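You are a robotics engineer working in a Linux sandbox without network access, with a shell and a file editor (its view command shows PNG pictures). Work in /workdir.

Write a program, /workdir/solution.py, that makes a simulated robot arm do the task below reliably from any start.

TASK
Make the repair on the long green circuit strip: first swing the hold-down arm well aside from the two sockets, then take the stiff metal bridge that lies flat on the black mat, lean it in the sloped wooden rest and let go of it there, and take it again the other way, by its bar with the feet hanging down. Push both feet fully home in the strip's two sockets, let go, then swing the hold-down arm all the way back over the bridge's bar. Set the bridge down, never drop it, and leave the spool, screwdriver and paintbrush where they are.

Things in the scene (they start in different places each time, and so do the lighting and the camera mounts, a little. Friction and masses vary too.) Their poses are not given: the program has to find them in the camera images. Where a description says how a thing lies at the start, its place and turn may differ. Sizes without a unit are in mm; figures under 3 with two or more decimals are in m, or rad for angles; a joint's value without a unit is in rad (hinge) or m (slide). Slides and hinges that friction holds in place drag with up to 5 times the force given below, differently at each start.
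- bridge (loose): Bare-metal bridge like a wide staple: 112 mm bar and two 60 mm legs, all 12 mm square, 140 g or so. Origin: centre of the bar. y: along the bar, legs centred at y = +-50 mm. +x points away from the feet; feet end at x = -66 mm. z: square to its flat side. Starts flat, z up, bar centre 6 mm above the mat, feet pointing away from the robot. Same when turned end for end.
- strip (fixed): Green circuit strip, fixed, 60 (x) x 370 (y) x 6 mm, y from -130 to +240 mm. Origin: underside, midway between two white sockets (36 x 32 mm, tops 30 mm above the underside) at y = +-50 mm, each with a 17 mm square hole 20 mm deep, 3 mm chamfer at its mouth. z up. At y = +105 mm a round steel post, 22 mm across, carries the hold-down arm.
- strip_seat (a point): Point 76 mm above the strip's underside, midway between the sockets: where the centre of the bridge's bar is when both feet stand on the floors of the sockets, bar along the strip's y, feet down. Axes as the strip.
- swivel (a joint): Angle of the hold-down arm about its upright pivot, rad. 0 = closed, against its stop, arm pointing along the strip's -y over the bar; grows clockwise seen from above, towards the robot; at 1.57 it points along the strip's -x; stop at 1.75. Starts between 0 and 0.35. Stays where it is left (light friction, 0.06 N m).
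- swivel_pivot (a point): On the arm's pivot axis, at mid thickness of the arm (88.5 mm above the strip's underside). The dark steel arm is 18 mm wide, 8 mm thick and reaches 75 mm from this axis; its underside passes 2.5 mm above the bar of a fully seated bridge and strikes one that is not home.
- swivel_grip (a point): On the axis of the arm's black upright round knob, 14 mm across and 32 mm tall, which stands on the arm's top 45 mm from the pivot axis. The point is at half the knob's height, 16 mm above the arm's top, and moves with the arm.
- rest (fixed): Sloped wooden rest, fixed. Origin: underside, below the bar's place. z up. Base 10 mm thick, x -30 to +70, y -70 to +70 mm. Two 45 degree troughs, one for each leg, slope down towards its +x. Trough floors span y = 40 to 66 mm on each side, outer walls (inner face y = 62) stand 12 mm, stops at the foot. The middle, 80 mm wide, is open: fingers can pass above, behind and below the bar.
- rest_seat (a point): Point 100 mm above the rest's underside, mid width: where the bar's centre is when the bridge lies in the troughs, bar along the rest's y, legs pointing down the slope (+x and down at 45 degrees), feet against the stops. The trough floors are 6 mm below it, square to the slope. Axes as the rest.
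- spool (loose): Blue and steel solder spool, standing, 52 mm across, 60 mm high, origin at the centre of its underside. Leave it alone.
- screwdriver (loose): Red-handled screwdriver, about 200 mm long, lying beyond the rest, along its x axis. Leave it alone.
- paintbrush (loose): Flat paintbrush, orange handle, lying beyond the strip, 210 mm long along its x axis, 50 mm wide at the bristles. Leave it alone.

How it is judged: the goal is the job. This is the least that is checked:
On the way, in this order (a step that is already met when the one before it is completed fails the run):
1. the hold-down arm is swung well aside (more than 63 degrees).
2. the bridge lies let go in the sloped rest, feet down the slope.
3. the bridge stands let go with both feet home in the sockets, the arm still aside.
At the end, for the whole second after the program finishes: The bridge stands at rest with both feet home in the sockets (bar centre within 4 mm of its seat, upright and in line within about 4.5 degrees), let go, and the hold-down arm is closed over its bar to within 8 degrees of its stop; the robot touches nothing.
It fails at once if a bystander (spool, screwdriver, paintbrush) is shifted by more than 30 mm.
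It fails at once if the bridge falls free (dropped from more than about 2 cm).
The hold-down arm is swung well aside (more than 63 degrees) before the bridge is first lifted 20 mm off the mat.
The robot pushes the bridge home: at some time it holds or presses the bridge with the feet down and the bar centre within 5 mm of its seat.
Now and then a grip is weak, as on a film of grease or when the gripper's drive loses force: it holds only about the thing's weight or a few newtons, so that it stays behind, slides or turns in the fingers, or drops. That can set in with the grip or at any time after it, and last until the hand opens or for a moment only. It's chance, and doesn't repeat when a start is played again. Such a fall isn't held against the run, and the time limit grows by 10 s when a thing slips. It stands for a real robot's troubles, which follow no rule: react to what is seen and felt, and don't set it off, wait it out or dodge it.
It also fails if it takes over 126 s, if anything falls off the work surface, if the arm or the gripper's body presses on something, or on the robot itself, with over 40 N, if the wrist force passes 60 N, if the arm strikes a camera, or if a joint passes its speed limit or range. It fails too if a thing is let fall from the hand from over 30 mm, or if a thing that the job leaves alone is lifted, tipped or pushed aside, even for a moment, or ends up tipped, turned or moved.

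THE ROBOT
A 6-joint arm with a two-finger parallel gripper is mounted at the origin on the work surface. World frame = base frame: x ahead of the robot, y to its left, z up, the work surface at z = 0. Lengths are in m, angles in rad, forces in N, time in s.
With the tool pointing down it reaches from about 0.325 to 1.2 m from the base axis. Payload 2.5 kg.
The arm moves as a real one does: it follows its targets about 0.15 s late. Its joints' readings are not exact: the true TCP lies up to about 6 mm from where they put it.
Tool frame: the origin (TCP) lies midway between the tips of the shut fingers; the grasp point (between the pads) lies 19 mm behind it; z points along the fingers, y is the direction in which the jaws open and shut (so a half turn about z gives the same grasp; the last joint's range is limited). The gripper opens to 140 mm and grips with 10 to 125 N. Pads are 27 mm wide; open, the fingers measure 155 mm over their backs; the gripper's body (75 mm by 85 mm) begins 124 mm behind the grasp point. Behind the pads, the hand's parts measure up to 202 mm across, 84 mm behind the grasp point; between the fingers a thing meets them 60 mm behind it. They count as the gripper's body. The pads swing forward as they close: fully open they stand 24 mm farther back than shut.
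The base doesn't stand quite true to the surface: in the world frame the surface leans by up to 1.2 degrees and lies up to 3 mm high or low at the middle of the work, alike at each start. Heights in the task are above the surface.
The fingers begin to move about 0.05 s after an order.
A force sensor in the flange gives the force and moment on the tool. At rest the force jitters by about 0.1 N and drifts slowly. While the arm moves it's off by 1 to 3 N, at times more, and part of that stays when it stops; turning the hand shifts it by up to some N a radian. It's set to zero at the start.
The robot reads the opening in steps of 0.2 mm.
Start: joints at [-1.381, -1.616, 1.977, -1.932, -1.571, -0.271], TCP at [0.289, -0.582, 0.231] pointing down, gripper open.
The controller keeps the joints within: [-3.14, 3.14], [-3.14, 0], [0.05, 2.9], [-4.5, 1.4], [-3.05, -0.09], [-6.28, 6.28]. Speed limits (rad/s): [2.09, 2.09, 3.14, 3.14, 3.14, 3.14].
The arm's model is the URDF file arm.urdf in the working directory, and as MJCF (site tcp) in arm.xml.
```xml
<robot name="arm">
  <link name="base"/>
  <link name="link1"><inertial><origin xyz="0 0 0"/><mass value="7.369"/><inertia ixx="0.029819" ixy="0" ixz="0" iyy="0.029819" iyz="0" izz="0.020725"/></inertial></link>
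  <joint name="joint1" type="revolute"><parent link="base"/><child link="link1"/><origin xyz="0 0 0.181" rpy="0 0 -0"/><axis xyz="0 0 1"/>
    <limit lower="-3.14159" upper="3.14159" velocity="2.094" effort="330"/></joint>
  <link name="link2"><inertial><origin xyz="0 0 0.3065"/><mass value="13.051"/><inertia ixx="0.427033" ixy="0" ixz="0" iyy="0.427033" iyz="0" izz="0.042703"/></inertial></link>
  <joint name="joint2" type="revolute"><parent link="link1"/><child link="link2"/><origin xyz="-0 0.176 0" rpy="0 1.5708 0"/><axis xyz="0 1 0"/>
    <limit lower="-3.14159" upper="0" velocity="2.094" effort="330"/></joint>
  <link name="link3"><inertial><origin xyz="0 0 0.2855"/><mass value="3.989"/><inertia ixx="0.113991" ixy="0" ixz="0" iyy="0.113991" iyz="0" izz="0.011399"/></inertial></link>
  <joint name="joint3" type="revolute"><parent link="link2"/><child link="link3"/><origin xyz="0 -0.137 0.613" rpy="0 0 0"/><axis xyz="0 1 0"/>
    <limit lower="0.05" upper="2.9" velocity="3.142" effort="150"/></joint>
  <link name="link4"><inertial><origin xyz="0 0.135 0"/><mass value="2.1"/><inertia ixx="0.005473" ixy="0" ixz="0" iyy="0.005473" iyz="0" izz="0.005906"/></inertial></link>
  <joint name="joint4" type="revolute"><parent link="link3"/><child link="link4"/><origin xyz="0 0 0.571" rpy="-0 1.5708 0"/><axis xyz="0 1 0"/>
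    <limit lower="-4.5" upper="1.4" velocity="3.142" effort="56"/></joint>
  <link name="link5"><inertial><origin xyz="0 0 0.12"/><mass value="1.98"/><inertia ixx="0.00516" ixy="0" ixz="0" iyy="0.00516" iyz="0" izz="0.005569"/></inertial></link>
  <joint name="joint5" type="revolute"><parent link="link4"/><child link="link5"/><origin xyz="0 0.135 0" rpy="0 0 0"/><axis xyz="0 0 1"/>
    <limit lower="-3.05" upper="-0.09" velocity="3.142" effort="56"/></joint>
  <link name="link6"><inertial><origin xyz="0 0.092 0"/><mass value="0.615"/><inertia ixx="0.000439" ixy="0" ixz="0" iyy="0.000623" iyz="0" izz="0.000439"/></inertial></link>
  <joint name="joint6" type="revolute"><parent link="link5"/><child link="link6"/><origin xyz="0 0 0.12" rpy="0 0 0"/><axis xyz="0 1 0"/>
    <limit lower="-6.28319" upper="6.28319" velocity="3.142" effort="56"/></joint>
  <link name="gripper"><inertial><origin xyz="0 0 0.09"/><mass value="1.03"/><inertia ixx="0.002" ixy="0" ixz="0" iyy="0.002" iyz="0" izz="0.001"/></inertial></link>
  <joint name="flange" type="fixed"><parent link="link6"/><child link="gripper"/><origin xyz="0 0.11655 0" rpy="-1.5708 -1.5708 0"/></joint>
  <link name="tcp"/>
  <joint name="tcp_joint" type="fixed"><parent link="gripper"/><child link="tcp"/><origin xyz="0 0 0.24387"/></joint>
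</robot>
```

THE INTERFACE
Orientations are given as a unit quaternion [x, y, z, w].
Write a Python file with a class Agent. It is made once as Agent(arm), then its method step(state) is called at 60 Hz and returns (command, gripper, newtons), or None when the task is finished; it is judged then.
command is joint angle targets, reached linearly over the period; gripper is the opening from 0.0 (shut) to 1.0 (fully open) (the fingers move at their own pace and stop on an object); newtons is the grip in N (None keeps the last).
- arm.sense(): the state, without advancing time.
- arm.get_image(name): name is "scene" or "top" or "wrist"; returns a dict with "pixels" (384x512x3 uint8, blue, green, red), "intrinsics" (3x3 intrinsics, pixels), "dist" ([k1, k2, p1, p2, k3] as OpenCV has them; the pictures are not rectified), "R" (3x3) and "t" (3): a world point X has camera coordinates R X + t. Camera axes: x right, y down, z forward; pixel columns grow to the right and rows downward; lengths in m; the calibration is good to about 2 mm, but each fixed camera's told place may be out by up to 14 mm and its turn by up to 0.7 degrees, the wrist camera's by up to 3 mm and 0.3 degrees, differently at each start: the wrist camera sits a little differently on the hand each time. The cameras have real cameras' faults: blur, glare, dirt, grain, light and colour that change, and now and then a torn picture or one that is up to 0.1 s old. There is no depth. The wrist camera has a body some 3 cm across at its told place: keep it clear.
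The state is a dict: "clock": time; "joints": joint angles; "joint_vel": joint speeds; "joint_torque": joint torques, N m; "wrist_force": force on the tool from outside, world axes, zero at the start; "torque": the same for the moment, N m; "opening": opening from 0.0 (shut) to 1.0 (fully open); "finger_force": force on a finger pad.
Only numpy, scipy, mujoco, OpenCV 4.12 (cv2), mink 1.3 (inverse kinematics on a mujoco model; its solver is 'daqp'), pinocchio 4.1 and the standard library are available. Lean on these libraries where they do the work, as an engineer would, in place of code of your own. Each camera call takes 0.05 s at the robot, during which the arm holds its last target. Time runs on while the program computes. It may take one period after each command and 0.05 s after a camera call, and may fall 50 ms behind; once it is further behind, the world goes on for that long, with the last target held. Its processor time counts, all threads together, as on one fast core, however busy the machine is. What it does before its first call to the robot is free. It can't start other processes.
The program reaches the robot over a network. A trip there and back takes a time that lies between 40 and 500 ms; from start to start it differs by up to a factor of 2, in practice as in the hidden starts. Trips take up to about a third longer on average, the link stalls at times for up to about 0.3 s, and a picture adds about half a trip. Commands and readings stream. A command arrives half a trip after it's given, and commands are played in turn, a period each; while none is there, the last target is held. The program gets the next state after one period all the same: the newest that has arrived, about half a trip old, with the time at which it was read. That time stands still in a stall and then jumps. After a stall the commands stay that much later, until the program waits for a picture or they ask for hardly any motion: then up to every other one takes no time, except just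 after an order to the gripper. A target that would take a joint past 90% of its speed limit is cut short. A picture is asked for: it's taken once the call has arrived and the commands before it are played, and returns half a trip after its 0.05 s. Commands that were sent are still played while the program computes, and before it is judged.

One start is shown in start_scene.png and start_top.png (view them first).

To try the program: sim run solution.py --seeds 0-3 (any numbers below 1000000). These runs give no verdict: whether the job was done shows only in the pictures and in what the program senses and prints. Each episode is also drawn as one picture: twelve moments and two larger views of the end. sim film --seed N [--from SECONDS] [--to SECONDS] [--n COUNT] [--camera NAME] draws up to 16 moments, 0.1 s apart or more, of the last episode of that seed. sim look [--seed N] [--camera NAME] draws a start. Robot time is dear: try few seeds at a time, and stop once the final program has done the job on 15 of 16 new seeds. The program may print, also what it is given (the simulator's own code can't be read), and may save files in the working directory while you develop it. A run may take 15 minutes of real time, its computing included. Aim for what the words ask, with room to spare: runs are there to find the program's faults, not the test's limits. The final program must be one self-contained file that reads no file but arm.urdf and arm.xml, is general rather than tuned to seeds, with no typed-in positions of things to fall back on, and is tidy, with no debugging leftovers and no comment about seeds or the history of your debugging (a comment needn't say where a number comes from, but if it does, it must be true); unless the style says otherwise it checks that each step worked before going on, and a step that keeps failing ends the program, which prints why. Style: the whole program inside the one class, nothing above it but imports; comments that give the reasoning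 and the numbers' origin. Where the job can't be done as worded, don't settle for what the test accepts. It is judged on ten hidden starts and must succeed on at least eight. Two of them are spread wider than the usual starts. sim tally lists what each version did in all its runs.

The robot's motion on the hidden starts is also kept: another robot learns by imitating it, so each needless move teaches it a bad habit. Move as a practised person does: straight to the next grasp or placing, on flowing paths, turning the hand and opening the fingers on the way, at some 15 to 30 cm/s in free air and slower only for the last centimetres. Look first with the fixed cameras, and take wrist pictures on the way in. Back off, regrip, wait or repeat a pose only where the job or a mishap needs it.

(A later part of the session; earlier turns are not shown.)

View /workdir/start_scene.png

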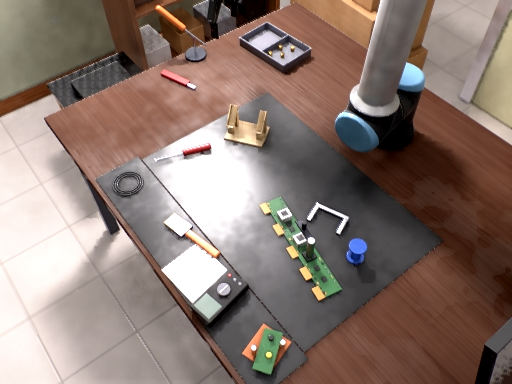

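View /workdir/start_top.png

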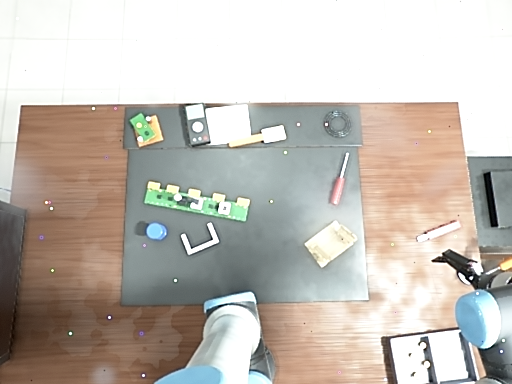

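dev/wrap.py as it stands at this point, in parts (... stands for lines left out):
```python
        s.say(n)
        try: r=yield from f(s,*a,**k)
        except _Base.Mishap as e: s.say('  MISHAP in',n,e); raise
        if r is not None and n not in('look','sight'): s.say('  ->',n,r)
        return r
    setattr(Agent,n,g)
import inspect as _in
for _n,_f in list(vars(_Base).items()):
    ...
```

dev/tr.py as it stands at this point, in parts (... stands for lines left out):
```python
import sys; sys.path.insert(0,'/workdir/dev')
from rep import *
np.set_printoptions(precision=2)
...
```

```bash
cd /workdir; cat > solution.py <<'E'
import itertools
from types import SimpleNamespace

import cv2
import mink
import mujoco
import numpy as np
from scipy.ndimage import map_coordinates
from scipy.spatial import cKDTree
from scipy.spatial.transform import Rotation


class Agent:
    """Swings the hold-down arm aside, turns the bridge by way of the rest, seats it and closes the arm.

    The fixed cameras find the things to a centimetre or two. On the way in to each grasp or placing, one
    wrist picture is matched against the edges of a model of the thing, which leaves about a millimetre;
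    touch finds the last of the depth. The job is a generator that yields one command a period.
    Poses are 4x4 matrices in m.
    """

    class Mishap(Exception):
        """A step did not work."""

    RATE = 60
    TRIES = 8                      # mishaps before giving up
    DEADLINE = 112                 # s; a new try begun later could not end within the 126 s

    FAST, NEAR = 0.27, 0.10        # m/s, in free air and over the last centimetres
    TURN_SPEED = 1.5               # rad/s of the hand
    JOINT_SPEED = 0.6 * np.array([2.09, 2.09, 3.14, 3.14, 3.14, 3.14])

    STROKE, BAR, KNOB = 0.140, 0.012, 0.014
    LOOK_GAP = 0.060               # wide enough for the camera to see the bridge's far leg between the fingers
    PASS_GAP = 0.040               # 13 mm or more to spare on each side of the bar or the knob

    # The surface's lean and the joints' errors are the same at each start. Touching the mat with the
    # fingertips at eight places gave this plane (z at the base axis, dz/dx, dz/dy) to 0.15 mm, and showed
    # that the wrist camera sees things DEPTH_BIAS too far away. The plane only steadies the pictures' fit.
    SURFACE = (0.01274, -0.01415, -0.0044)
    DEPTH_BIAS = 0.0016

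    # How far a fit may trust its starting pose: standard deviations along x, y, z in mm and about them in mrad.
    ON_SURFACE = (20, 20, 1, 2, 2, 100)
    SEEN_BEFORE = (4, 4, 0.5, 2, 2, 4)
    ANYHOW = (15, 15, 8, 120, 120, 120)
    SEEN = 0.45                    # share of the outline that must be found; clear views give 0.7 to 0.95

    CELL = 0.004                   # the coarse search's grid, about one pixel of a fixed camera
    BODIES = ("strip", "swivel", "rest", "spool", "hand", "bridge")

    def __init__(self, arm):
        cv2.setNumThreads(1)
        self.arm = arm
        self.ik = mink.Configuration(mujoco.MjModel.from_xml_path("arm.xml"))
        self.ik_task = mink.FrameTask("tcp", "site", position_cost=1.0, orientation_cost=1.0)
        self.ik_limits = [mink.ConfigurationLimit(self.ik.model)]
        self.build_scene()
        # The bridge in the rest's and in the strip's frame. Its y runs against theirs, so that the hand's
        # camera stays on the same end of the bar from the mat to the sockets.
        self.LEANING = self.pose((0, 0, 0.100), "YZ", (np.pi / 4, np.pi))
        self.SEATED = self.pose((0, 0, 0.076), "YZ", (np.pi / 2, np.pi))
        self.at = {}               # where each thing is believed to be
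        self.angle = 0.175         # of the hold-down arm: the middle of its starting range until it is seen
        self.held = None           # the bridge in the hand's frame, while it is held
        self.fallen = self.leaned = self.felt_home = False
        self.gap, self.newtons = self.STROKE, 10.0
        self.felt, self.zero = [], np.zeros(3)
        self.commands = self.job()

    def step(self, state):
        self.state = state
        self.felt = self.felt[-self.RATE // 2:] + [state["wrist_force"]]
        return next(self.commands, None)

    # ---------------------------------------------------------------- the job; each step returns the next

    def job(self):
        self.q = np.array(self.state["joints"])
        self.home = self.tcp()
        stage, mishaps = self.survey, 0
        while stage:
            try:
                stage = yield from stage()
            except self.Mishap as why:
                mishaps += 1
                print(f"{self.state['clock']:.1f} s, {stage.__name__}: {why}")
                if mishaps >= self.TRIES or self.state["clock"] > self.DEADLINE:
                    print("Giving up: the step keeps failing.")
                    return
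                if stage in (self.open_arm, self.close_arm):
                    yield from self.release()
                elif stage != self.survey and self.held is None:
                    stage = self.find_bridge

    def survey(self):
        """Finds everything with the two fixed cameras."""
        views = [self.picture("top"), self.picture("scene")]
        self.calibrate_wrist()
        circle = np.radians(np.arange(0, 360, 6))
        ahead = self.on_surface(0.6, 0)[:3, 3]    # only sets the perspective of the search's stencils
        # The cameras may disagree by 4 cm. The bridge is the most distinct thing, so it lines them up.
        bridge, spots = self.search(views, "bridge", ahead + (0, 0, self.BAR / 2), circle, slack=6)
        for view, spot in zip(views, spots):
            view.T[:3, 3] += bridge[:3, 3] - spot
        # The rest is tall, so its outline depends on its place: find that first, then its turn.
        rest = self.search(views, "rest", ahead, circle[::3], slack=3)[0]
        self.at = {"bridge": bridge,
                   "rest": self.search(views, "rest", rest[:3, 3], circle)[0],
                   "strip": self.search(views, "strip", ahead, np.radians(np.arange(-60, 61, 4)))[0],
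                   "spool": self.search(views, "spool", ahead, [0.0])[0]}
        self.shift(self.at, np.zeros(3))
        yield self.command()
        return self.open_arm

    def open_arm(self):
        yield from self.travel(self.raised(self.knob_grip(self.angle), 0.06), self.LOOK_GAP, leave=0.035)
        before = self.at["strip"]
        view = yield from self.sight("strip", 0.035, 0.08, self.ON_SURFACE)
        # The fixed cameras are out by much the same amount for everything on the mat.
        self.shift(("bridge", "rest", "spool"), (self.at["strip"] - before)[:3, 3])
        self.angle = self.read_angle(view, self.angle, 0.25)
        # 83 degrees is well past the 63 asked for; another angle if the arm would then be in the hand's way.
        start, room = self.angle, {}
        for self.angle in (1.45, 1.35, 1.6, 1.68):
            room[self.angle] = round(self.room_for(self.grip(0, 0.002)), 3)
        self.angle = start
        yield from self.swing(max(room, key=room.get))
        return self.take

    def take(self):
        """Takes the bridge from the mat, or from wherever it has fallen."""
        grip = self.choose_grip()
        yield from self.travel(self.at["bridge"] @ grip @ self.pose((0, 0, -0.07)), self.LOOK_GAP, leave=0.035)
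        before = self.at["bridge"]
        yield from self.sight("bridge", 0.025, 0.12, self.ANYHOW if self.fallen else self.ON_SURFACE)
        if not self.fallen:
            self.shift(("rest", "spool"), (self.at["bridge"] - before)[:3, 3])
        grip = self.choose_grip()
        yield from self.move([(self.at["bridge"] @ grip @ self.pose((0, 0, -0.025)), 0.15),
                              (self.at["bridge"] @ grip, 0.07)], self.PASS_GAP)
        yield from self.take_hold(grip)
        by_the_bar = grip[0, 2] < -0.5
        return self.insert if by_the_bar and self.leaned else self.lean

    def lean(self):
        yield from self.travel(self.raised(self.placing("rest", self.LEANING), 0.04), leave=0.03)
        view = yield from self.sight("rest", 0.025, 0.12, self.ON_SURFACE)
        self.see_held(view)
        # Straight down meets the trough floors and the stops together.
        place = self.placing("rest", self.LEANING)
        yield from self.move([(self.raised(place, 0.02), self.NEAR), (self.raised(place, 0.003), 0.06)], limit=8)
        yield from self.press(0.009, 3)
        self.at["bridge"] = self.at["rest"] @ self.LEANING
        yield from self.release()
        return self.take_upright

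    def take_upright(self):
        """Rolls the open hand a quarter turn round the bar, in the rest's open middle, and takes it again."""
        grip = self.grip(np.pi / 2, 0.019)
        yield from self.move([(self.tcp() @ self.pose((0, 0, -0.012)), self.NEAR),
                              (self.at["bridge"] @ grip @ self.pose((0, 0, -0.035)), self.FAST)], self.LOOK_GAP)
        # The joints' errors are some 3 mm different in this posture, so the rest is sighted afresh. Seen
        # along its legs the bridge mirrors the mat and shows faintly: the rest says where it must be.
        view = yield from self.sight("rest", 0.008, 0, (4, 4, 1.5, 2, 2, 4))
        self.at["bridge"], score = self.fit(view, "bridge", self.at["rest"] @ self.LEANING, 0.006, 0,
                                            (1, 1, 1, 5, 5, 5))
        if score < 0.25:
            raise self.Mishap("the bridge is not lying in the rest")
        self.leaned = True
        yield from self.move([(self.at["bridge"] @ grip, self.NEAR)], self.PASS_GAP)
        yield from self.take_hold(grip)
        return self.insert

    def insert(self):
        # The picture is taken just short of the strip, where the bright bar shows against the mat and not
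        # against a white socket.
        yield from self.travel(self.placing("strip", self.pose((-0.05, -0.02, 0.045)) @ self.SEATED), leave=0.03)
        view = yield from self.sight("strip", 0.008, 0, self.SEEN_BEFORE)
        self.see_held(view)
        # The holes are 20 mm deep: slow from 4 mm above their mouths, by touch for the last 4 mm.
        place = self.placing("strip", self.SEATED)
        yield from self.move([(self.raised(place, 0.04), 0.15), (self.raised(place, 0.024), 0.06),
                              (self.raised(place, 0.004), 0.03)], limit=10)
        depth = yield from self.press(0.011, 7)
        if depth is not None and depth < -0.004:
            raise self.Mishap("the feet stopped short of the sockets' floors")
        self.felt_home = depth is not None
        self.at["bridge"] = self.at["strip"] @ self.SEATED
        yield from self.release()
        return self.check_seat

    def check_seat(self):
        """Looks at the bridge on the way to the knob: the arm would strike one that is not home."""
        way = self.between(self.raised(self.tcp(), 0.07), self.raised(self.knob_grip(self.angle), 0.05), 0.002)
        yield from self.travel(way[len(way) * 3 // 5], leave=0.04)
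        view = yield from self.sight("strip", 0.008, 0, self.SEEN_BEFORE)
        bridge, score = self.fit(view, "bridge", self.at["strip"] @ self.SEATED, 0.012, 0, (3, 3, 3, 30, 30, 30))
        if not (self.is_at(bridge, "strip", self.SEATED) if score > self.SEEN else self.felt_home):
            raise self.Mishap("the bridge is not standing home in the sockets")
        return self.close_arm

    def close_arm(self):
        # Aimed 0.7 mm past the stop at the knob, which the fingers give easily.
        yield from self.swing(-0.015)
        yield from self.move([(self.raised(self.tcp(), 0.06), 0.15)])
        view = yield from self.sight("strip", 0.008, 0, self.SEEN_BEFORE)
        self.angle = self.read_angle(view, 0.8, 0.9)
        if self.angle > 0.09:      # 5 of the 8 degrees allowed
            raise self.Mishap("the hold-down arm is not closed")

    def find_bridge(self):
        """After a slip or a miss: looks from above for where the bridge now is, and goes on from there."""
        self.felt_home = False
        yield from self.release()
        last = self.at["bridge"]
        above = self.pose((*last[:2, 3], 0.17), "ZX", (self.heading(self.tcp())[0], np.pi))
        yield from self.travel(above @ self.pose((-0.04, 0, 0)), 0.1, leave=0.03)
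        view = yield from self.look()
        bridge, score = self.recognise(view, [last, self.at["rest"] @ self.LEANING, self.at["strip"] @ self.SEATED])
        if score < 0.7:
            bridge, score = max((bridge, score), self.recognise(view, self.landings(last)), key=lambda f: f[1])
        if score < 0.55:
            # It has bounced out of the wrist camera's sight: clear the fixed cameras' view and ask them.
            yield from self.travel(self.home)
            yield from self.wait(0.2)
            bridge = self.search([self.picture("top"), self.picture("scene")], "bridge",
                                 self.on_surface(*last[:2, 3], self.BAR / 2)[:3, 3],
                                 np.radians(np.arange(0, 360, 6)), slack=6)[0]
        # Of its two like poses: flat side up, or, if it stands, with the camera's end as in the sockets.
        if (bridge[2, 2] if abs(bridge[2, 2]) > 0.4 else -bridge[1, 1]) < 0:
            bridge = bridge @ self.pose(axes="x", angles=np.pi)
        self.at["bridge"] = bridge
        self.fallen = abs(bridge[2, 3] - self.on_surface(*bridge[:2, 3], self.BAR / 2)[2, 3]) > 0.005 \
            or bridge[2, 2] < 0.995
        if not self.fallen:
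            self.shift(["bridge"], np.zeros(3))
        if self.is_at(bridge, "rest", self.LEANING):
            self.at["bridge"] = self.at["rest"] @ self.LEANING
            yield from self.travel(self.at["bridge"] @ self.grip(np.pi / 2, -0.016), self.LOOK_GAP)
            return self.take_upright
        # One that has dropped into the sockets is taken again too, and pushed home.
        return self.take

    # ---------------------------------------------------------------- grasps

    def grip(self, roll, depth, along=0.0):
        """The hand in the bridge's frame: from its flat side (roll 0) or over the bar (roll 90 degrees),
        the fingertips `depth` past the bar's centre."""
        return self.pose(axes="YZX", angles=(roll, np.pi / 2, np.pi)) @ self.pose((along, 0, depth))

    def choose_grip(self):
        """The first grip with room for the hand. On the mat the tips go 2 mm past the bar's centre: they hold
        8 mm of it and stay 4 mm off the mat, which is so stiff that 2 mm into it would be 60 N."""
        options = []
        for (roll, depth), along in itertools.product(((np.pi / 2, 0.019), (0, 0.002), (np.pi, 0.002), (0, -0.001)),
                                                      (0, 0.012, -0.012, 0.02, -0.02)):
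            grip = self.grip(roll, depth, along)
            hand = self.at["bridge"] @ grip
            tips = [hand @ (x, y, -0.001, 1) for x in (-0.0135, 0.0135) for y in (-0.027, 0.027)]
            if hand[2, 2] < -0.6 and min(t[2] - self.on_surface(*t[:2])[2, 3] for t in tips) > 0.002:
                options.append((round(self.room_for(grip), 3), grip))
        room, grip = max(options, key=lambda option: option[0], default=(-1, None))
        if room < 0:
            raise self.Mishap("there is no room to take the bridge where it lies")
        return grip

    def room_for(self, grip):
        """The hand's clearance on its way in to a grip; 8 mm counts as plenty."""
        return min(0.008, *(self.clearance(self.at["bridge"] @ grip @ self.pose((0, 0, -back)),
                                           self.PASS_GAP + back / 3, ignore="bridge") for back in (0, 0.025, 0.05)))

    def take_hold(self, grip):
        # Ten times the bridge's weight holds it well, yet lets it slide in the pads before 60 N if it
        # should meet something. Taken by the fingertips from its flat side, its legs' leverage needs more.
        yield from self.close(12 if grip[0, 2] < -0.5 else 16, self.BAR)
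        self.held = np.linalg.inv(grip)

    def placing(self, name, bridge):
        """Where the hand must be for the held bridge to have this pose in the named thing's frame."""
        return self.at[name] @ bridge @ np.linalg.inv(self.held)

    def is_at(self, bridge, name, place):
        off = np.linalg.inv(self.at[name] @ place) @ bridge
        return np.linalg.norm(off[:3, 3]) < 0.007 and min(off[0, 0], abs(off[1, 1])) > np.cos(0.1)

    def swivel(self, angle):
        return self.at["strip"] @ self.pose((0, 0.105, 0.0885), "z", -angle)

    def knob_grip(self, angle):
        """Tips 9 mm above the arm, jaws across it: the pads push the knob round and leave it free to slide."""
        return self.swivel(angle) @ self.pose((0, -0.045, 0.013), "ZX", (-np.pi / 2, np.pi))

    def swing(self, goal):
        grip = self.knob_grip(self.angle)
        yield from self.move([(self.raised(grip, 0.04), 0.2), (grip, self.NEAR)], self.PASS_GAP)
        yield from self.close(10, self.KNOB)
        try:
            yield from self.move([(self.knob_grip(a), self.NEAR if a > 0.1 or goal > 1 else 0.02)
                                  for a in np.linspace(self.angle, goal, 25)[1:]], limit=30)
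        finally:
            knob = np.linalg.inv(self.swivel(0)) @ self.tcp()[:, 3]
            self.angle = np.arctan2(-knob[0], -knob[1])
        yield from self.wait(0.1)  # the fingers answer sooner than the arm
        if abs(self.opening() - self.KNOB) > 0.004:
            raise self.Mishap("the knob did not stay between the fingers")
        yield from self.release()

    def close(self, newtons, width):
        self.newtons = newtons
        for _ in range(round(1.5 * self.RATE)):
            self.gap = max(self.gap - 0.15 / self.RATE, 0.0)
            yield self.command()
            if self.opening() < width / 2:
                raise self.Mishap("the fingers closed on nothing")
            if self.gap == 0 and self.opening() < width + 0.002 and self.state["finger_force"] > newtons / 2:
                return
        raise self.Mishap("the fingers found no firm hold")

    def release(self):
        self.held = None
        if self.gap < self.PASS_GAP:
            for self.gap in np.linspace(max(self.gap, self.opening()), self.PASS_GAP, 12):
                yield self.command()

    def opening(self):
        return self.state["opening"] * self.STROKE

    # ---------------------------------------------------------------- poses and motion

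    @staticmethod
    def pose(xyz=(0, 0, 0), axes="z", angles=0.0):
        T = np.eye(4)
        T[:3, :3] = Rotation.from_euler(axes, angles).as_matrix()
        T[:3, 3] = xyz
        return T

    def raised(self, T, height):
        return self.pose((0, 0, height)) @ T

    def on_surface(self, x, y, height=0.0, yaw=0.0):
        level, dx, dy = self.SURFACE
        return self.pose((x, y, level + dx * x + dy * y + height), "XYZ", (dy, -dx, yaw))

    def shift(self, names, by):
        """Slides the believed poses of things over the surface."""
        for name in names:
            T = self.at[name]
            self.at[name] = self.on_surface(*(T[:3, 3] + by)[:2], self.BAR / 2 * (name == "bridge"),
                                            np.arctan2(T[1, 0], T[0, 0]))

    def tcp(self, q=None):
        self.ik.update(self.q if q is None else q)
        return self.ik.get_transform_frame_to_world("tcp", "site").as_matrix()

    @staticmethod
    def heading(T):
        """The hand's turn and its two tilts from pointing down. The turn is kept within half a turn of the
        camera pointing along -y, as it does for most of the job, so that the last joint never winds up."""
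        angles = Rotation.from_matrix(T[:3, :3] * (1, -1, -1)).as_euler("ZYX")
        return angles - (2 * np.pi * (angles[0] > np.pi / 2), 0, 0)

    def between(self, A, B, spacing):
        """Hand poses on the straight way from A (left out) to B."""
        a, b = self.heading(A), self.heading(B)
        n = 1 + int(max(np.linalg.norm((B - A)[:3, 3]), 0.15 * np.linalg.norm(b - a)) / spacing)
        return [self.pose(A[:3, 3] + u * (B - A)[:3, 3], "ZYX", a + u * (b - a) + (0, 0, np.pi))
                for u in np.arange(1, n + 1) / n]

    def trajectory(self, legs):
        """Joint targets, one a period, along straight legs given as (pose, speed). A 0.37 s moving average
        rounds the corners and eases the start and the stop."""
        last = self.tcp()
        knots, times = [self.q], [0.0]
        for goal, speed in legs:
            for T in self.between(last, goal, 0.012):
                self.ik_task.set_target(mink.SE3.from_matrix(T))
                for _ in range(3):
                    change = mink.solve_ik(self.ik, [self.ik_task], 1.0, "daqp", 1e-9, limits=self.ik_limits)
                    self.ik.integrate_inplace(change, 1.0)
                if np.linalg.norm(self.ik_task.compute_error(self.ik)) > 0.002:
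                    raise self.Mishap("the way is out of the arm's reach")
                turn = Rotation.from_matrix(T[:3, :3] @ last[:3, :3].T).magnitude()
                times.append(times[-1] + max(np.linalg.norm((T - last)[:3, 3]) / speed, turn / self.TURN_SPEED,
                                             *np.abs(self.ik.q - knots[-1]) / self.JOINT_SPEED, 1e-4))
                knots.append(self.ik.q)
                last = T
        window = np.hanning(24)[1:-1]
        ticks = np.arange(2 - len(window), times[-1] * self.RATE + len(window)) / self.RATE
        return np.column_stack([np.convolve(np.interp(ticks, times, joint), window / window.sum(), "valid")
                                for joint in np.transpose(knots)])

    def command(self):
        return self.q, self.gap / self.STROKE, self.newtons

    def wait(self, seconds):
        for _ in range(round(seconds * self.RATE)):
            yield self.command()

    def force(self):
        return np.median(self.felt[-3:], axis=0)

    def move(self, legs, gap=None, limit=20):
        """Follows the legs, changing the opening on the way; stops for a knock or a lost bridge."""
        path = self.trajectory(legs)
        gaps = np.linspace(self.gap, self.gap if gap is None else gap, len(path))
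        for k, (self.q, self.gap) in enumerate(zip(path, gaps)):
            yield self.command()
            # Turning the hand shifts the sensor and letting go unloads it, so a knock is a force that differs
            # both from the last half second's and from the one felt in free air at the last picture.
            if min(np.linalg.norm(self.force() - usual) for usual in (np.median(self.felt, 0), self.zero)) > limit:
                yield from self.ease_off()
                raise self.Mishap("the hand ran into something")
            if self.held is not None and self.opening() < self.BAR / 2:
                for ahead in np.cumsum(np.linspace(1, 0, 16)):
                    self.q = np.array([np.interp(k + ahead, range(len(path)), joint) for joint in path.T])
                    yield self.command()
                self.lost()

    def lost(self):
        self.at["bridge"], self.held = self.tcp(self.state["joints"]) @ self.held, None
        raise self.Mishap("the bridge slipped out of the fingers")

    def ease_off(self):
        """Takes back the commands that have run ahead of the arm."""
        for self.q in np.linspace(self.q, self.state["joints"], 7)[1:]:
            yield self.command()

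    def press(self, distance, newtons):
        """Lowers the bridge until it bears with the force; returns how far that was, or None if it never did.

        Contact through the grip is about 13 N per mm, and news of it takes half a second or a stall longer,
        so the target never leads the arm's last reported place by more than 2 mm."""
        start, first = self.tcp(), self.q
        last = self.trajectory([(self.raised(start, -distance), self.NEAR)])[-1]
        asked = 0.0
        for _ in range(6 * self.RATE):
            gone = (start - self.tcp(self.state["joints"]))[2, 3]
            if self.opening() < self.BAR / 2:
                self.lost()
            if (self.force() - self.zero)[2] > newtons:
                yield from self.ease_off()
                return gone
            if gone > distance - 0.0005:
                break
            asked = np.clip(gone + 0.002, asked, min(asked + 0.008 / self.RATE, distance))
            self.q = first + (last - first) * asked / distance
            yield self.command()
        return None

    def travel(self, goal, gap=None, leave=0.0):
        """Goes to the goal by the lowest way that passes everything by 12 mm, or else by the clearest.
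        `leave` is how far the hand must first rise if it is down among things."""
        start = self.tcp()
        leave *= start[2, 3] < 0.15
        heights, best = (0, 0.025, 0.05, 0.08, 0.12), (-1, None)
        for up, down in sorted(itertools.product(heights, heights), key=sum):
            corners = [self.raised(start, leave + up), self.raised(goal, down), goal]
            room = 0.012
            for A, B in zip([self.raised(start, leave)] + corners, corners):
                for T in self.between(A, B, 0.015):
                    if room > best[0]:
                        room = min(room, self.clearance(T, max(self.gap, gap or 0)))
            if room > best[0] + 0.001:
                best = (room, corners)
            if room >= 0.012:
                break
        yield from self.move(list(zip(best[1], (0.15, self.FAST, 0.2))), gap)

    # ---------------------------------------------------------------- model of the scene

    def build_scene(self):
        """Boxes and cylinders, in mm. Sizes are the task's, but for the post's height, the strip's amber tabs
        and the rest's uprights and trough ends, read from wrist pictures, and the hand's linkage, which is a
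        Robotiq 2F-140's. Parts that are not `drawn` only hide others and take up room."""
        spec = mujoco.MjSpec()

        def box(body, x, y, z, frame=np.eye(4), drawn=True, name=""):
            low, high = np.sort([x, y, z]).T / 1000
            body.add_geom(type=mujoco.mjtGeom.mjGEOM_BOX, size=(high - low) / 2, group=int(not drawn), name=name,
                          pos=(frame @ np.r_[(high + low) / 2, 1])[:3], density=4200,
                          quat=Rotation.from_matrix(frame[:3, :3]).as_quat(scalar_first=True))

        def cylinder(body, y, z, radius):
            body.add_geom(type=mujoco.mjtGeom.mjGEOM_CYLINDER, size=np.array([radius, np.ptp(z) / 2, 0]) / 1000,
                          pos=np.array([0, y, np.mean(z)]) / 1000)

        strip, swivel, rest, spool, hand, bridge = (spec.worldbody.add_body(name=name, mocap=name != "bridge")
                                                    for name in self.BODIES)
        bridge.add_freejoint()
        mat = self.on_surface(0, 0)
        spec.worldbody.add_geom(type=mujoco.mjtGeom.mjGEOM_PLANE, size=[0, 0, 1], pos=mat[:3, 3], name="mat",
                                quat=Rotation.from_matrix(mat[:3, :3]).as_quat(scalar_first=True))
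        box(strip, (-30, 30), (-130, 240), (0, 6), name="board")
        cylinder(strip, 105, (6, 97), 11)
        for y in (-110, -26, 55, 137, 220):
            box(strip, (25, 47), (y - 20, y + 20), (0, 12), drawn=False)
        box(swivel, (-9, 9), (-75, 0), (-4, 4))
        cylinder(swivel, -45, (4, 36), 7)
        box(rest, (-30, 70), (-70, 70), (0, 10))
        box(bridge, (-6, 6), (-56, 56), (-6, 6))
        cylinder(spool, 0, (0, 60), 26)
        box(hand, (-38, 38), (-43, 43), (-244, -178), drawn=False)
        box(hand, (-12, 12), (-43, 43), (-178, -143), drawn=False)
        slope = self.pose((0, 0, 0.1), "y", np.pi / 4)
        for s in (1, -1):
            box(strip, (-18, 18), (34 * s, 66 * s), (6, 30))
            box(bridge, (-66, -6), (44 * s, 56 * s), (-6, 6))
            box(rest, (-8, 71), (40 * s, 66 * s), (-12, -6), slope)
            box(rest, (-8, 71), (62 * s, 66 * s), (-6, 6), slope)
            box(rest, (66, 71), (40 * s, 62 * s), (-6, 4), slope)
            box(rest, (-14, 2), (44 * s, 64 * s), (10, 82))
            box(rest, (28, 44), (44 * s, 64 * s), (10, 42))
            # Each finger rides on a parallelogram of 100 mm links; all three hinges turn by the same angle.
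            outer = hand.add_body(pos=[0, 0.0306 * s, -0.1783])
            inner = hand.add_body(pos=[0, 0.0127 * s, -0.1718])
            finger = outer.add_body(pos=[0, 0, 0.1])
            for link, sign in ((outer, -s), (inner, -s), (finger, s)):
                link.add_joint(axis=[sign, 0, 0])
            box(outer, (-15, 15), (-7, 7), (0, 90), self.pose((0, 0.0264 * s, 0.0176), "x", 0.31 * s), drawn=False)
            box(inner, (-19, 19), (-7, 7), (0, 107), drawn=False)
            box(finger, (-14, 14), (-20 * s, 6 * s), (-6, 14), drawn=False)
            box(finger, (-13.5, 13.5), (-25.2 * s, -18.7 * s), (13.3, 78.3))
        self.model = model = spec.compile()
        self.data = mujoco.MjData(model)
        self.owner = np.array([model.body(b).name for b in model.body_rootid[model.geom_bodyid]])
        self.stuff = np.array([model.geom(g).name or self.owner[g] for g in range(model.ngeom)])
        self.drawn = (model.geom_group == 0) & (self.owner != "world")
        self.edges = {g: self.geom_edges(g) for g in np.flatnonzero(self.drawn)}
        model.geom_contype[:] = self.owner == "bridge"
        model.geom_conaffinity[:] = (self.owner != "bridge") & (self.owner != "hand")

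    def geom_edges(self, g):
        """Points 2 mm apart on a box's edges or a cylinder's top rim, and the edge's direction at each."""
        size = self.model.geom_size[g]
        if self.model.geom_type[g] == mujoco.mjtGeom.mjGEOM_CYLINDER:
            a = np.arange(0, 2 * np.pi, 0.002 / size[0])
            return (np.c_[size[0] * np.cos(a), size[0] * np.sin(a), size[1] + 0 * a],
                    np.c_[-np.sin(a), np.cos(a), 0 * a])
        points, tangents = [], []
        for k, corner in itertools.product(range(3), itertools.product((1.0, -1.0), repeat=2)):
            n = round(size[k] / 0.001)
            p = np.tile(np.insert(corner, k, 0), (n, 1))
            p[:, k] = (2 * np.arange(n) + 1) / n - 1
            points.append(p * size)
            tangents.append(np.tile(np.eye(3)[k], (n, 1)))
        return np.vstack(points), np.vstack(tangents)

    def scene(self, hand):
        poses = dict(self.at, hand=hand)
        if "strip" in poses:
            poses["swivel"] = self.swivel(self.angle)
        if self.held is not None:
            poses["bridge"] = hand @ self.held
        return poses

    def arrange(self, poses, gap=0.0):
        """Puts the model's bodies at the poses; those not named go far out of the way."""
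        data, away = self.data, self.pose((10, 0, 10))
        places = [*zip(data.mocap_pos, data.mocap_quat), (data.qpos[-7:-4], data.qpos[-4:])]
        for name, (position, turn) in zip(self.BODIES, places):
            T = poses.get(name, away)
            position[:] = T[:3, 3]
            mujoco.mju_mat2Quat(turn, T[:3, :3].ravel())
        data.qpos[:-7] = np.arcsin((gap / 2 - 0.0054) / 0.1)
        mujoco.mj_kinematics(self.model, data)

    def clearance(self, hand, gap, ignore=""):
        """Least distance, up to 20 mm, from the hand and what it holds to the other things."""
        self.arrange(self.scene(hand), gap if self.held is None else self.BAR)
        moving = (self.owner == "hand") | ((self.owner == "bridge") & (self.held is not None))
        others = ~moving & (self.owner != "world") & (self.owner != ignore)
        centre, radius = self.data.geom_xpos, self.model.geom_rbound
        apart = np.linalg.norm(centre[:, None] - centre, axis=2) - radius[:, None] - radius
        pairs = np.argwhere((apart < 0.02) & moving[:, None] & others)
        return min([0.02] + [mujoco.mj_geomDistance(self.model, self.data, a, b, 0.02, None) for a, b in pairs])

    def landings(self, start):
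        """Ways in which the bridge could have come to rest: it is dropped in the model from where it was
        lost, with random nudges. It may also lie flat at any turn."""
        rng = np.random.default_rng(0)
        poses = [self.on_surface(*start[:2, 3], self.BAR / 2, yaw) for yaw in np.arange(0, 2 * np.pi, 0.2)]
        for _ in range(100):
            nudged = self.pose(rng.normal(0, 0.006, 3) + (0, 0, 0.015)) @ start
            self.arrange({**self.at, "swivel": self.swivel(self.angle),
                          "bridge": nudged @ self.pose(axes="xyz", angles=rng.normal(0, 0.2, 3))})
            self.data.qvel[:] = 0
            self.data.qvel[-6:] = rng.normal(0, (0.12, 0.12, 0.05, 2, 2, 2))
            mujoco.mj_step(self.model, self.data, 400)
            T = self.pose(self.data.qpos[-7:-4])
            T[:3, :3] = self.data.body("bridge").xmat.reshape(3, 3)
            if abs(T[2, 2]) < 0.995 or T[2, 3] > poses[0][2, 3] + 0.004:
                poses.append(T)
        return poses

    # ---------------------------------------------------------------- pictures

    def picture(self, camera):
        """An undistorted picture without hot pixels, brightened so that its brightest parts are about 1."""
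        shot = self.arm.get_image(camera)
        self.state = self.arm.sense()
        median = cv2.medianBlur(shot["pixels"], 3)
        clean = np.where(cv2.absdiff(shot["pixels"], median) > 90, median, shot["pixels"])
        colour = cv2.undistort(clean.astype(np.float32), shot["intrinsics"], shot["dist"])
        white = max(float(np.percentile(median[::4, ::4], 99)), 10)
        T = np.eye(4)
        T[:3, :3], T[:3, 3] = shot["R"].T, -shot["R"].T @ shot["t"]
        return SimpleNamespace(colour=(colour / white + 0.03) ** 0.75, K=shot["intrinsics"], T=T,
                               hand=self.tcp(self.state["joints"]), gap=self.opening())

    def calibrate_wrist(self):
        """The wrist camera's told mount is up to 3 mm out; where it sees the two pads says how."""
        view = self.picture("wrist")
        self.find_edges(view)
        hand, score = self.fit(view, "hand", view.hand, 0.005, 0, (2, 2, 2, 3, 3, 3))
        self.told_mount = np.linalg.inv(view.hand) @ view.T
        self.mount = self.pose((0, 0, -self.DEPTH_BIAS)) @ np.linalg.inv(hand if score > 0.25 else view.hand) @ view.T

    def look(self):
        yield from self.wait(0.2)  # the arm is 0.15 s late and the picture may be 0.1 s old
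        view = self.picture("wrist")
        if self.held is not None and view.gap < self.BAR / 2:
            self.lost()
        view.hand = view.T @ np.linalg.inv(self.told_mount)
        view.T = view.hand @ self.mount
        self.zero = np.array(self.state["wrist_force"])
        self.find_edges(view)
        return view

    def sight(self, name, reach, turn, sigma):
        """Refines a thing's pose from a wrist picture; another is taken if that one was spoilt."""
        for _ in range(3):
            view = yield from self.look()
            T, score = self.fit(view, name, self.at[name], reach, turn, sigma)
            if score > self.SEEN:
                self.at[name] = T
                return view
        raise self.Mishap(f"the {name} is not seen where it should be")

    def see_held(self, view):
        """Measures how the bridge lies in the hand. The pads centre and square it, but a weak grip may have
        let it slide along them, turn on them, or roll a quarter turn under its legs' weight."""
        axes, expected = view.hand[:3, :3], view.hand @ self.held
        bridge, score = self.fit(view, "bridge", expected, 0.004, 0, (3, 0.7, 2, 8, 15, 4), axes)
        if score < 0.7:
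            centre = self.held[:3, 3]
            guesses = [view.hand @ self.pose(centre + (0, 0, slide), "YX", (pitch, roll)) @ self.pose(-centre)
                       @ self.held for slide in np.arange(-0.018, 0.02, 0.006) if centre[2] + slide < 0.005
                       for pitch in np.arange(-0.6, 0.61, 0.1) for roll in (0, np.pi / 2, -np.pi / 2)]
            guesses = [T for T in guesses if T[:3, 0] @ axes[:, 2] < 0.3]    # the legs cannot point into the palm
            other, better = self.recognise(view, guesses, 0.01, 0, (8, 0.7, 4, 8, 60, 4), axes)
            if better > score + 0.12:
                bridge, score = other, better
        if score > self.SEEN:
            self.held = np.linalg.inv(view.hand) @ bridge

    def read_angle(self, view, middle, spread):
        """The hold-down arm's angle at which its outline best agrees with the picture."""
        angles = np.arange(max(middle - spread, -0.05), middle + spread, 0.015)
        scores = []
        for angle in angles:
            T = self.swivel(angle)
            points, tangents, _ = self.outline(view, "swivel", T)
            scores.append(self.agreement(view, *self.trace(view, T, points, tangents)[1:])[0] * len(points)
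                          if len(points) else 0)
        return angles[np.argmax(np.convolve(scores, (1, 2, 1), "same"))]

    @staticmethod
    def project(view, points):
        c = (points - view.T[:3, 3]) @ view.T[:3, :3] @ view.K.T
        return c[..., :2] / np.maximum(c[..., 2:], 1e-3)

    # ---------------------------------------------------------------- coarse search, by colour and silhouette

    @staticmethod
    def likeness(plan, name):
        """How much each cell stands out from its surroundings in the thing's own colour, 0 to 1."""
        blue, green, red = cv2.split(plan)

        def above(channel, cells, full):
            bump = cv2.morphologyEx(channel, cv2.MORPH_TOPHAT, np.ones((cells, cells), np.uint8))
            return np.clip((bump - np.median(bump)) / full, 0, 1)

        if name == "strip":
            return above(green - np.maximum(red, blue), 25, 0.12)
        if name == "spool":
            return above(blue - red, 25, 0.25)
        if name == "rest":         # yellow, or merely bright where it is overexposed
            return (above(np.minimum(red, green) - blue, 55, 0.1) + above(green, 55, 0.3)) / 2
        return above(np.minimum(blue, red), 7, 0.2)

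    def stencil(self, view, name, T):
        """A filter and its anchor: the mean over the thing's silhouette less the mean over a ring round it."""
        self.arrange({name: T})
        half, eye = 70, view.T[:3, 3]
        mask = np.zeros((2 * half + 1,) * 2, np.uint8)
        signs = np.array(list(itertools.product((1, -1), repeat=3)))
        for g in np.flatnonzero((self.owner == name) & self.drawn):
            corners = self.model.geom_aabb[g, 3:] * signs @ self.data.geom_xmat[g].reshape(3, 3).T
            ray = corners + self.data.geom_xpos[g] - eye
            flat = (eye + ray * (T[2, 3] - eye[2]) / ray[:, 2:] - T[:3, 3])[:, 1::-1] / self.CELL + half
            cv2.fillConvexPoly(mask, cv2.convexHull(np.round(flat * 16).astype(np.int32)), 1, shift=4)
        ring = cv2.dilate(mask, np.ones((7, 7), np.uint8)) - mask
        x, y, w, h = cv2.boundingRect(ring)
        return (mask / mask.sum() - ring / ring.sum())[y:y + h, x:x + w].astype(np.float32), (half - x, half - y)

    def search(self, views, name, near, yaws, slack=2):
        """The best place and turn over the whole work area, and each camera's own idea of the place;
        the cameras may differ by `slack` cells either way."""
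        x, y = np.mgrid[0.2:1.0:self.CELL, -0.6:0.6:self.CELL]
        grid = np.dstack([x, y, near[2] + 0 * x])
        scores = []
        for view in views:
            plan = cv2.remap(cv2.GaussianBlur(view.colour, (0, 0), 0.6), self.project(view, grid).astype(np.float32),
                             None, cv2.INTER_LINEAR, borderMode=cv2.BORDER_REPLICATE)
            like = self.likeness(plan, name)
            stencils = (self.stencil(view, name, self.pose(near, "z", yaw)) for yaw in yaws)
            scores.append([cv2.filter2D(like, -1, k, anchor=a, borderType=cv2.BORDER_CONSTANT) for k, a in stencils])
        spread = np.ones((2 * slack + 1,) * 2, np.uint8)
        total = sum(np.array([cv2.dilate(s, spread) for s in per_yaw]) for per_yaw in scores) / len(views)
        if total.max() < 0.2:      # true finds score 0.35 to 0.9
            raise self.Mishap(f"the fixed cameras do not show the {name}")
        k, i, j = np.unravel_index(total.argmax(), total.shape)
        window = np.s_[max(i - slack, 0):i + slack + 1, max(j - slack, 0):j + slack + 1]
        spots = [grid[window].reshape(-1, 3)[per_yaw[k][window].argmax()] for per_yaw in scores]
        return self.pose(np.mean(spots, axis=0), "z", yaws[k]), spots

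    # ---------------------------------------------------------------- fine fit, by edges

    @staticmethod
    def find_edges(view):
        """Adds the picture's colour edges to the view: their places to a fraction of a pixel, the way towards
        the brighter side, weights that level off for strong edges, and blurred maps for eight directions."""
        smooth = cv2.GaussianBlur(view.colour, (0, 0), 0.8)
        gx, gy = (cv2.Sobel(smooth, cv2.CV_32F, *d, scale=1 / 8) for d in ((1, 0), (0, 1)))
        xx, yy, xy = (np.einsum("ijk,ijk->ij", a, b) for a, b in ((gx, gx), (gy, gy), (gx, gy)))
        strength = np.sqrt((xx + yy + np.hypot(xx - yy, 2 * xy)) / 2)
        noise = max(np.median(strength[::3, ::3]), 0.004)
        v, u = np.nonzero(strength > 2.5 * noise)
        angle, mid = np.arctan2(2 * xy[v, u], (xx - yy)[v, u]) / 2, strength[v, u]
        n = np.c_[np.cos(angle), np.sin(angle)]
        fore, back = (map_coordinates(strength, [v + s * n[:, 1], u + s * n[:, 0]], order=1, mode="nearest")
                      for s in (1, -1))
        ridge = (mid > fore) & (mid >= back)
        v, u, n, mid, fore, back = (a[ridge] for a in (v, u, n, mid, fore, back))
        view.spot = np.c_[u, v] + n * ((fore - back) / (2 * (2 * mid - fore - back) + 1e-9))[:, None]
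        view.uphill = n * np.where(gx[v, u].sum(1) * n[:, 0] + gy[v, u].sum(1) * n[:, 1] < 0, -1, 1)[:, None]
        view.weight = mid ** 2 / (mid ** 2 + (3 * noise + 0.04) ** 2)
        view.maps = np.zeros((8,) + strength.shape, np.float32)
        for k, layer in enumerate(view.maps):
            layer[v, u] = view.weight * (n @ [np.cos(k * np.pi / 8), np.sin(k * np.pi / 8)]) ** 16
            layer[:] = cv2.GaussianBlur(cv2.dilate(layer, np.ones((3, 3))), (0, 0), 1.0)

    def outline(self, view, name, T):
        """The edge points of a thing at T that the view should show, with their directions, in the thing's
        frame, and which of them are on its rim, against other stuff. A ray is cast just to either side of
        each point: the edge shows if neither is blocked and they end on different faces."""
        self.arrange({**self.scene(view.hand), name: T}, view.gap)
        geoms = np.flatnonzero((self.owner == name) & self.drawn)
        frames = [(self.edges[g], self.data.geom_xmat[g].reshape(3, 3), self.data.geom_xpos[g]) for g in geoms]
        source = np.repeat(geoms, [len(self.edges[g][0]) for g in geoms])
        points = np.vstack([edge[0] @ R.T + p for edge, R, p in frames])
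        tangents = np.vstack([edge[1] @ R.T for edge, R, _ in frames])
        eye = view.T[:3, 3].copy()
        ray = points - eye
        distance = np.linalg.norm(ray, axis=1)
        side = np.cross(ray, tangents)
        across = np.linalg.norm(side, axis=1)
        side *= 0.0003 / (across[:, None] + 1e-9)
        rays = np.vstack([ray + side, ray - side])
        rays /= np.linalg.norm(rays, axis=1, keepdims=True)
        hit, normal = np.zeros((len(rays), 1), np.int32), np.zeros_like(rays)
        length = np.array([mujoco.mj_ray(self.model, self.data, eye, r, None, True, 0, h, n)
                           for r, h, n in zip(rays, hit, normal)])
        hit, normal = hit.reshape(2, -1), normal.reshape(2, -1, 3)
        stuff = np.where(hit < 0, "mat", self.stuff[hit])
        beyond = np.where(hit < 0, 9, length.reshape(2, -1)) - distance
        unblocked = ((hit == source) | (beyond > -0.002)).all(0) & (beyond.max(0) > -0.002)
        distinct = (np.ptp(beyond, axis=0) > 0.003) | ((normal[0] * normal[1]).sum(1) < 0.8)
        uv = self.project(view, points)
        inside = (uv > 3).all(1) & (uv < np.array(view.colour.shape[1::-1]) - 4).all(1)
        seen = (hit == source).any(0) & unblocked & distinct & inside & (across > 0.3 * distance)
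        return (points[seen] - T[:3, 3]) @ T[:3, :3], tangents[seen] @ T[:3, :3], (stuff[0] != stuff[1])[seen]

    def trace(self, view, T, points, tangents):
        """An outline in the world and in the picture, and its normals in the picture."""
        world = points @ T[:3, :3].T + T[:3, 3]
        uv = self.project(view, world)
        along = self.project(view, world + 1e-4 * tangents @ T[:3, :3].T) - uv
        return world, uv, along[:, ::-1] * (-1, 1) / np.linalg.norm(along, axis=1, keepdims=True)

    @staticmethod
    def agreement(view, uv, normals, shifts=np.zeros((1, 2), int)):
        """For each shift of a traced outline, the mean strength of like-directed edges under it."""
        k = np.round(np.arctan2(normals[:, 1], normals[:, 0]) * 8 / np.pi).astype(int) % 8
        u, v = np.round(uv).astype(int).T
        _, rows, columns = view.maps.shape
        return view.maps[k, (v + shifts[:, 1:]).clip(0, rows - 1), (u + shifts[:, :1]).clip(0, columns - 1)].mean(1)

    def scan(self, view, T, points, tangents, reach, turn, depths=(0,), stride=2):
        """Tries every shift within `reach`, turn about the vertical within `turn` and change of distance
        from the camera; returns the best pose and its agreement."""
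        eye, few = view.T[:3, 3], slice(None, None, 1 + len(points) // 200)
        middle = T[:3, :3] @ points.mean(0) + T[:3, 3]
        r = int(reach * view.K[0, 0] / np.linalg.norm(middle - eye) / stride + 1)
        shifts = np.mgrid[-r:r + 1, -r:r + 1].reshape(2, -1).T * stride
        found = []
        for yaw, depth in itertools.product(np.linspace(-turn, turn, 1 + 2 * int(np.ceil(turn / 0.04))), depths):
            centre = middle + (middle - eye) * depth / np.linalg.norm(middle - eye)
            trial = self.pose(centre, "z", yaw) @ self.pose(-middle) @ T
            score = self.agreement(view, *self.trace(view, trial, points[few], tangents[few])[1:], shifts)
            found.append((score.max(), shifts[score.argmax()], centre, trial))
        score, shift, centre, T = max(found, key=lambda f: f[0])
        ray = view.T[:3, :3] @ np.linalg.solve(view.K, np.r_[self.project(view, centre) + shift, 1])
        return self.pose(eye + ray * (centre - eye)[2] / ray[2] - centre) @ T, score

    def recognise(self, view, guesses, reach=0.06, turn=0.08, sigma=ANYHOW, axes=np.eye(3)):
        """Fits the bridge from the five most promising of many guesses; returns the best pose and its score."""
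        ranked = []
        for T in guesses:
            points, tangents, rim = self.outline(view, "bridge", T)
            if rim.sum() >= 40:
                ranked.append(self.scan(view, T, points[rim], tangents[rim], reach, turn, stride=3))
        ranked.sort(key=lambda f: -f[1])
        return max((self.fit(view, "bridge", T, 0.004, 0, sigma, axes) for T, _ in ranked[:5]),
                   key=lambda f: f[1], default=(guesses[0], 0.0))

    def fit(self, view, name, prior, reach, turn, sigma, axes=np.eye(3)):
        """The thing's pose, and the share of its rim that was found. After a scan, each edge point of the
        picture is tied to the nearest like-directed one of the model, and robust Gauss-Newton steps close
        the gaps. `sigma`, along `axes`, says how firmly the prior holds. A seventh unknown, the bloom, is
        how far bright faces spread over dark ones; left out, it would pass for nearness."""
        sigma = np.array(sigma) / 1000
        points, tangents, rim = self.outline(view, name, prior)
        if rim.sum() < 20:
            return prior, 0.0
        T = self.scan(view, prior, points[rim], tangents[rim], reach, turn)[0]
        T = self.scan(view, T, points, tangents, 0.003, min(turn, 0.02), np.linspace(-1.5, 1.5, 5) * sigma[2], 1)[0]

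        def keyed(uv, n):          # place and doubled direction, so that nearness counts both
            return np.c_[uv, 4 * (n[:, 0] ** 2 - n[:, 1] ** 2), 8 * n[:, 0] * n[:, 1]]

        frame = np.eye(7)
        frame[:3, :3] = frame[3:6, 3:6] = axes
        stiffness = frame / np.r_[sigma, 0.7] ** 2 @ frame.T
        keys, bloom = keyed(view.spot, view.uphill), 0.0
        for gates in ((4, 4, 3, 3), (2.5, 2, 2, 1.5, 1.5, 1.5)):
            points, tangents, rim = self.outline(view, name, T)
            if rim.sum() < 20:
                return prior, 0.0
            uv = self.trace(view, T, points, tangents)[1]
            near = np.flatnonzero(np.isfinite(cKDTree(uv).query(view.spot, distance_upper_bound=8)[0]))
            for gate in gates:
                world, uv, normals = self.trace(view, T, points, tangents)
                distance, j = cKDTree(keyed(uv, normals)).query(keys[near], distance_upper_bound=gate + 2)
                e, j = near[np.isfinite(distance)], j[np.isfinite(distance)]
                n, offset = normals[j], view.spot[e] - uv[j]
                facing = (view.uphill[e] * n).sum(1)
                miss = (offset * n).sum(1) + bloom * np.sign(facing)
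                tied = (np.abs(offset[:, 0] * n[:, 1] - offset[:, 1] * n[:, 0]) < 2) & (np.abs(facing) > 0.92)
                support = tied * view.weight[e] * np.clip(1 - (miss / gate) ** 2, 0, 1) ** 2
                # Points along one edge err together, so each counts as if it were 2.6 pixels uncertain.
                w = 0.15 * support * np.where(rim[j], 1, 0.5)
                c = (world[j] - view.T[:3, 3]) @ view.T[:3, :3]
                g = n * np.diag(view.K)[:2] / c[:, 2:]
                g = np.c_[g, -(g * c[:, :2]).sum(1) / c[:, 2]] @ view.T[:3, :3].T
                J = np.c_[g, np.cross(world[j] - T[:3, 3], g), -np.sign(facing)]
                twist = Rotation.from_matrix(T[:3, :3] @ prior[:3, :3].T).as_rotvec()
                drift = np.r_[(T - prior)[:3, 3], twist, bloom]
                x = np.linalg.solve(J.T @ (J * w[:, None]) + stiffness, J.T @ (w * miss) - stiffness @ drift)
                T[:3, 3] += x[:3]
                T[:3, :3] = Rotation.from_rotvec(x[3:6]).as_matrix() @ T[:3, :3]
                bloom += x[6]
        return T, rim[np.unique(j[(np.abs(miss) < 1) & (support > 0.03)])].sum() / rim.sum()
E
python - <<'E'
w=open('/workdir/dev/wrap.py').read()
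w=w.replace("        if r is not None and n not in('look','sight'): s.say('  ->',n,r)","        if n=='press': s.say('  ->',n,r and round(r*1e3,1))")
w=w.replace("    setattr(Agent,n,g)","    g.__name__=n; setattr(Agent,n,g)")
open('/workdir/dev/wrap.py','w').write(w)
E
cat > dev/off.py <<'E'
import sys; sys.path.insert(0,'/workdir/dev')
from rep import *; import glob,time
class F:
    def get_image(s,c): return s.D[c]
    def sense(s): return s.D['st']
for f in sorted(glob.glob('/workdir/data/still*')):
    arm=F(); arm.D=pickle.load(open(f,'rb')); a=Agent(arm); t=time.process_time(); a.step(arm.D['st']); t=time.process_time()-t
    r=[]
    for a.angle in (1.45,1.35,1.6,1.68): r.append(min(a.clearance(a.at['bridge']@a.grip(0,.002)@a.pose((0,0,-b)),.04+b/3,'bridge') for b in (0,.025,.05)))
    print(f[-7:-4],[show(T)[[0,1,5]] for T in a.at.values()],np.array(r)*1e3,round(t,2),show(a.mount@np.linalg.inv(a.told_mount))[:3])
t=time.process_time(); L=a.landings(a.raised(a.at['rest']@a.LEANING,.04)); print(len(L),time.process_time()-t)
for T in L[32:44]: print(show(np.linalg.inv(a.at['rest'])@T))
E
python dev/off.py
```

```text
000 [array([444.,  50., 144.]), array([ 450., -202.,   60.]), array([616.,  18., -12.]), array([460., 338.,  -0.])] [20. 20. 20. 20.] 1.17 [ 1.   0.4 -0.8]
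001 [array([470.,  90., 174.]), array([ 494., -254.,   48.]), array([598., 192.,  12.]), array([470., 326.,  -0.])] [20. 20. 20. 20.] 1.12 [ 0.6  3.1 -1.4]
002 [array([474.,  48., 156.]), array([ 622., -206.,   84.]), array([646., 102.,  -8.]), array([474., 288.,  -0.])] [20. 20. 20. 20.] 1.1 [ 1.2  0.3 -1.3]
003 [array([ 486.,  -72., -174.]), array([ 478., -354.,   66.]), array([692., -34.,   4.]), array([448., 342.,  -0.])] [20. 20. 20. 20.] 1.05 [-0.9  0.9  0.3]
004 [array([444., 100., 174.]), array([ 418., -172.,   60.]), array([618.,  -2., -12.]), array([494., 296.,  -0.])] [20. 20. 20. 20.] 1.12 [-1.4  1.2 -3.4]
005 [array([410., 166., 162.]), array([ 468., -332.,   36.]), array([626., 150.,  -4.]), array([510., 280.,  -0.])] [20. 20. 20. 20.] 1.15 [-2.9  0.5 -2.1]
006 [array([ 460.,   94., -156.]), array([ 638., -284.,   60.]), array([644.,  28.,  -4.]), array([520., 354.,  -0.])] [20. 20. 20. 20.] 1.17 [-0.7  0.5 -0.2]
007 [array([528., -40., 150.]), array([ 582., -232.,  102.]), array([560., 180.,  -8.]), array([418., 338.,  -0.])] [20. 20. 20. 20.] 1.14 [-0.3  1.5 -1.2]
008 [array([ 420.,   66., -174.]), array([ 522., -330.,   66.]), array([656., 152.,   8.]), array([488., 294.,  -0.])] [20. 20. 20. 20.] 1.16 [ 0.1  2.3 -0.2]
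009 [array([544., -42., 132.]), array([ 410., -300.,   90.]), array([702.,  -4.,   8.]), array([500., 340.,  -0.])] [20. 20. 20. 20.] 1.16 [-0.7 -0.1 -1. ]
010 [array([450.,  26., 162.]), array([ 408., -238.,   66.]), array([678., -12.,  -8.]), array([506., 320.,  -0.])] [20. 20. 20. 20.] 1.19 [ 0.9  3.2 -3. ]
011 [array([428., -42., 180.]), array([ 424., -352.,   36.]), array([614., 154., -12.]), array([398., 240.,  -0.])] [20. 20. 20. 20.] 1.13 [ 1.7  0.3 -1.7]
012 [array([484.,  68., 174.]), array([ 428., -208.,   84.]), array([652., 116.,  -8.]), array([472., 338.,  -0.])] [20. 20. 20. 20.] 1.17 [-0.8  1.5 -2.1]
013 [array([ 452.,  156., -156.]), array([ 392., -204.,   72.]), array([622., 104.,  -4.]), array([464., 314.,  -0.])] [20. 20. 20. 20.] 1.16 [-0.7 -0.7 -0.1]
014 [array([518., 116., 150.]), array([ 574., -196.,  108.]), array([708.,  14.,   8.]), array([444., 280.,  -0.])] [20. 20. 20. 20.] 1.21 [ 0.5  0.1 -1.3]
015 [array([ 416.,  204., -168.]), array([ 602., -172.,   78.]), array([626., 180.,  -8.]), array([516., 316.,  -0.])] [20. 20. 20. 20.] 1.18 [-0.4  3.6 -0.1]
016 [array([ 430.,   56., -174.]), array([ 498., -264.,   96.]), array([616.,  56.,  -4.]), array([468., 322.,  -0.])] [20. 20. 20. 20.] 1.27 [ 1.7  1.1 -1.1]
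017 [array([ 452.,  -74., -174.]), array([ 436., -336.,   60.]), array([664., 122.,  -4.]), array([480., 326.,  -0.])] [20. 20. 20. 20.] 1.28 [-2.3  1.5  0.3]
018 [array([ 486.,  108., -162.]), array([ 604., -126.,   72.]), array([654., 168.,  -8.]), array([448., 310.,  -0.])] [20. 20. 20. 20.] 1.28 [ 0.8  1.2 -0.9]
019 [array([436., 138., 180.]), array([ 488., -334.,   48.]), array([662., 106.,  -8.]), array([422., 286.,  -0.])] [20. 20. 20. 20.] 1.19 [ 0.7  2.7 -3.4]
020 [array([ 492.,   56., -174.]), array([ 416., -236.,   78.]), array([648., -18.,  -0.]), array([428., 306.,  -0.])] [20. 20. 20. 20.] 1.25 [-0.7  1.1 -0.7]
021 [array([478.,  44., 174.]), array([ 398., -320.,   42.]), array([630., 176.,  -8.]), array([484., 336.,  -0.])] [20. 20. 20. 20.] 1.26 [-2.2  0.6 -1.5]
022 [array([500.,  98., 156.]), array([ 518., -228.,   72.]), array([672., -76.,   4.]), array([458., 312.,  -0.])] [20. 20. 20. 20.] 1.29 [-0.1  0.1 -1.3]
023 [array([504.,  12., 180.]), array([ 424., -126.,   72.]), array([630., -20.,  -8.]), array([460., 280.,  -0.])] [20. 20. 20. 20.] 1.25 [0.2 0.3 0.4]
129 0.4084607200000008
[ 10.9   6.1  96.1   6.4 -42.6 163.8]
[  34.7   21.3   61.4  -31.4  -26.8 -167.2]
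[   1.1    5.   107.2  -10.8  -44.3 -173.3]
[  18.3    6.6   57.   -50.6   -0.2 -135.6]
[ 42.6  42.8  65.6  14.5 -55.7 111.4]
[ 46.3  35.8  67.6  36.3 -32.9 117.5]
[ 49.9  39.7  63.9  36.  -27.6 113.2]
[  -9.9  -12.1   62.1 -118.3   -0.   176. ]
[  6.8  11.7 102.1  -2.8 -45.  174.8]
[  20.     2.    87.9  -26.7  -38.1 -149.3]
[ 43.   40.7  70.7  31.2 -35.1 124.5]
[ 92.2 119.8   6.7 179.9   8.3  38.2]
```

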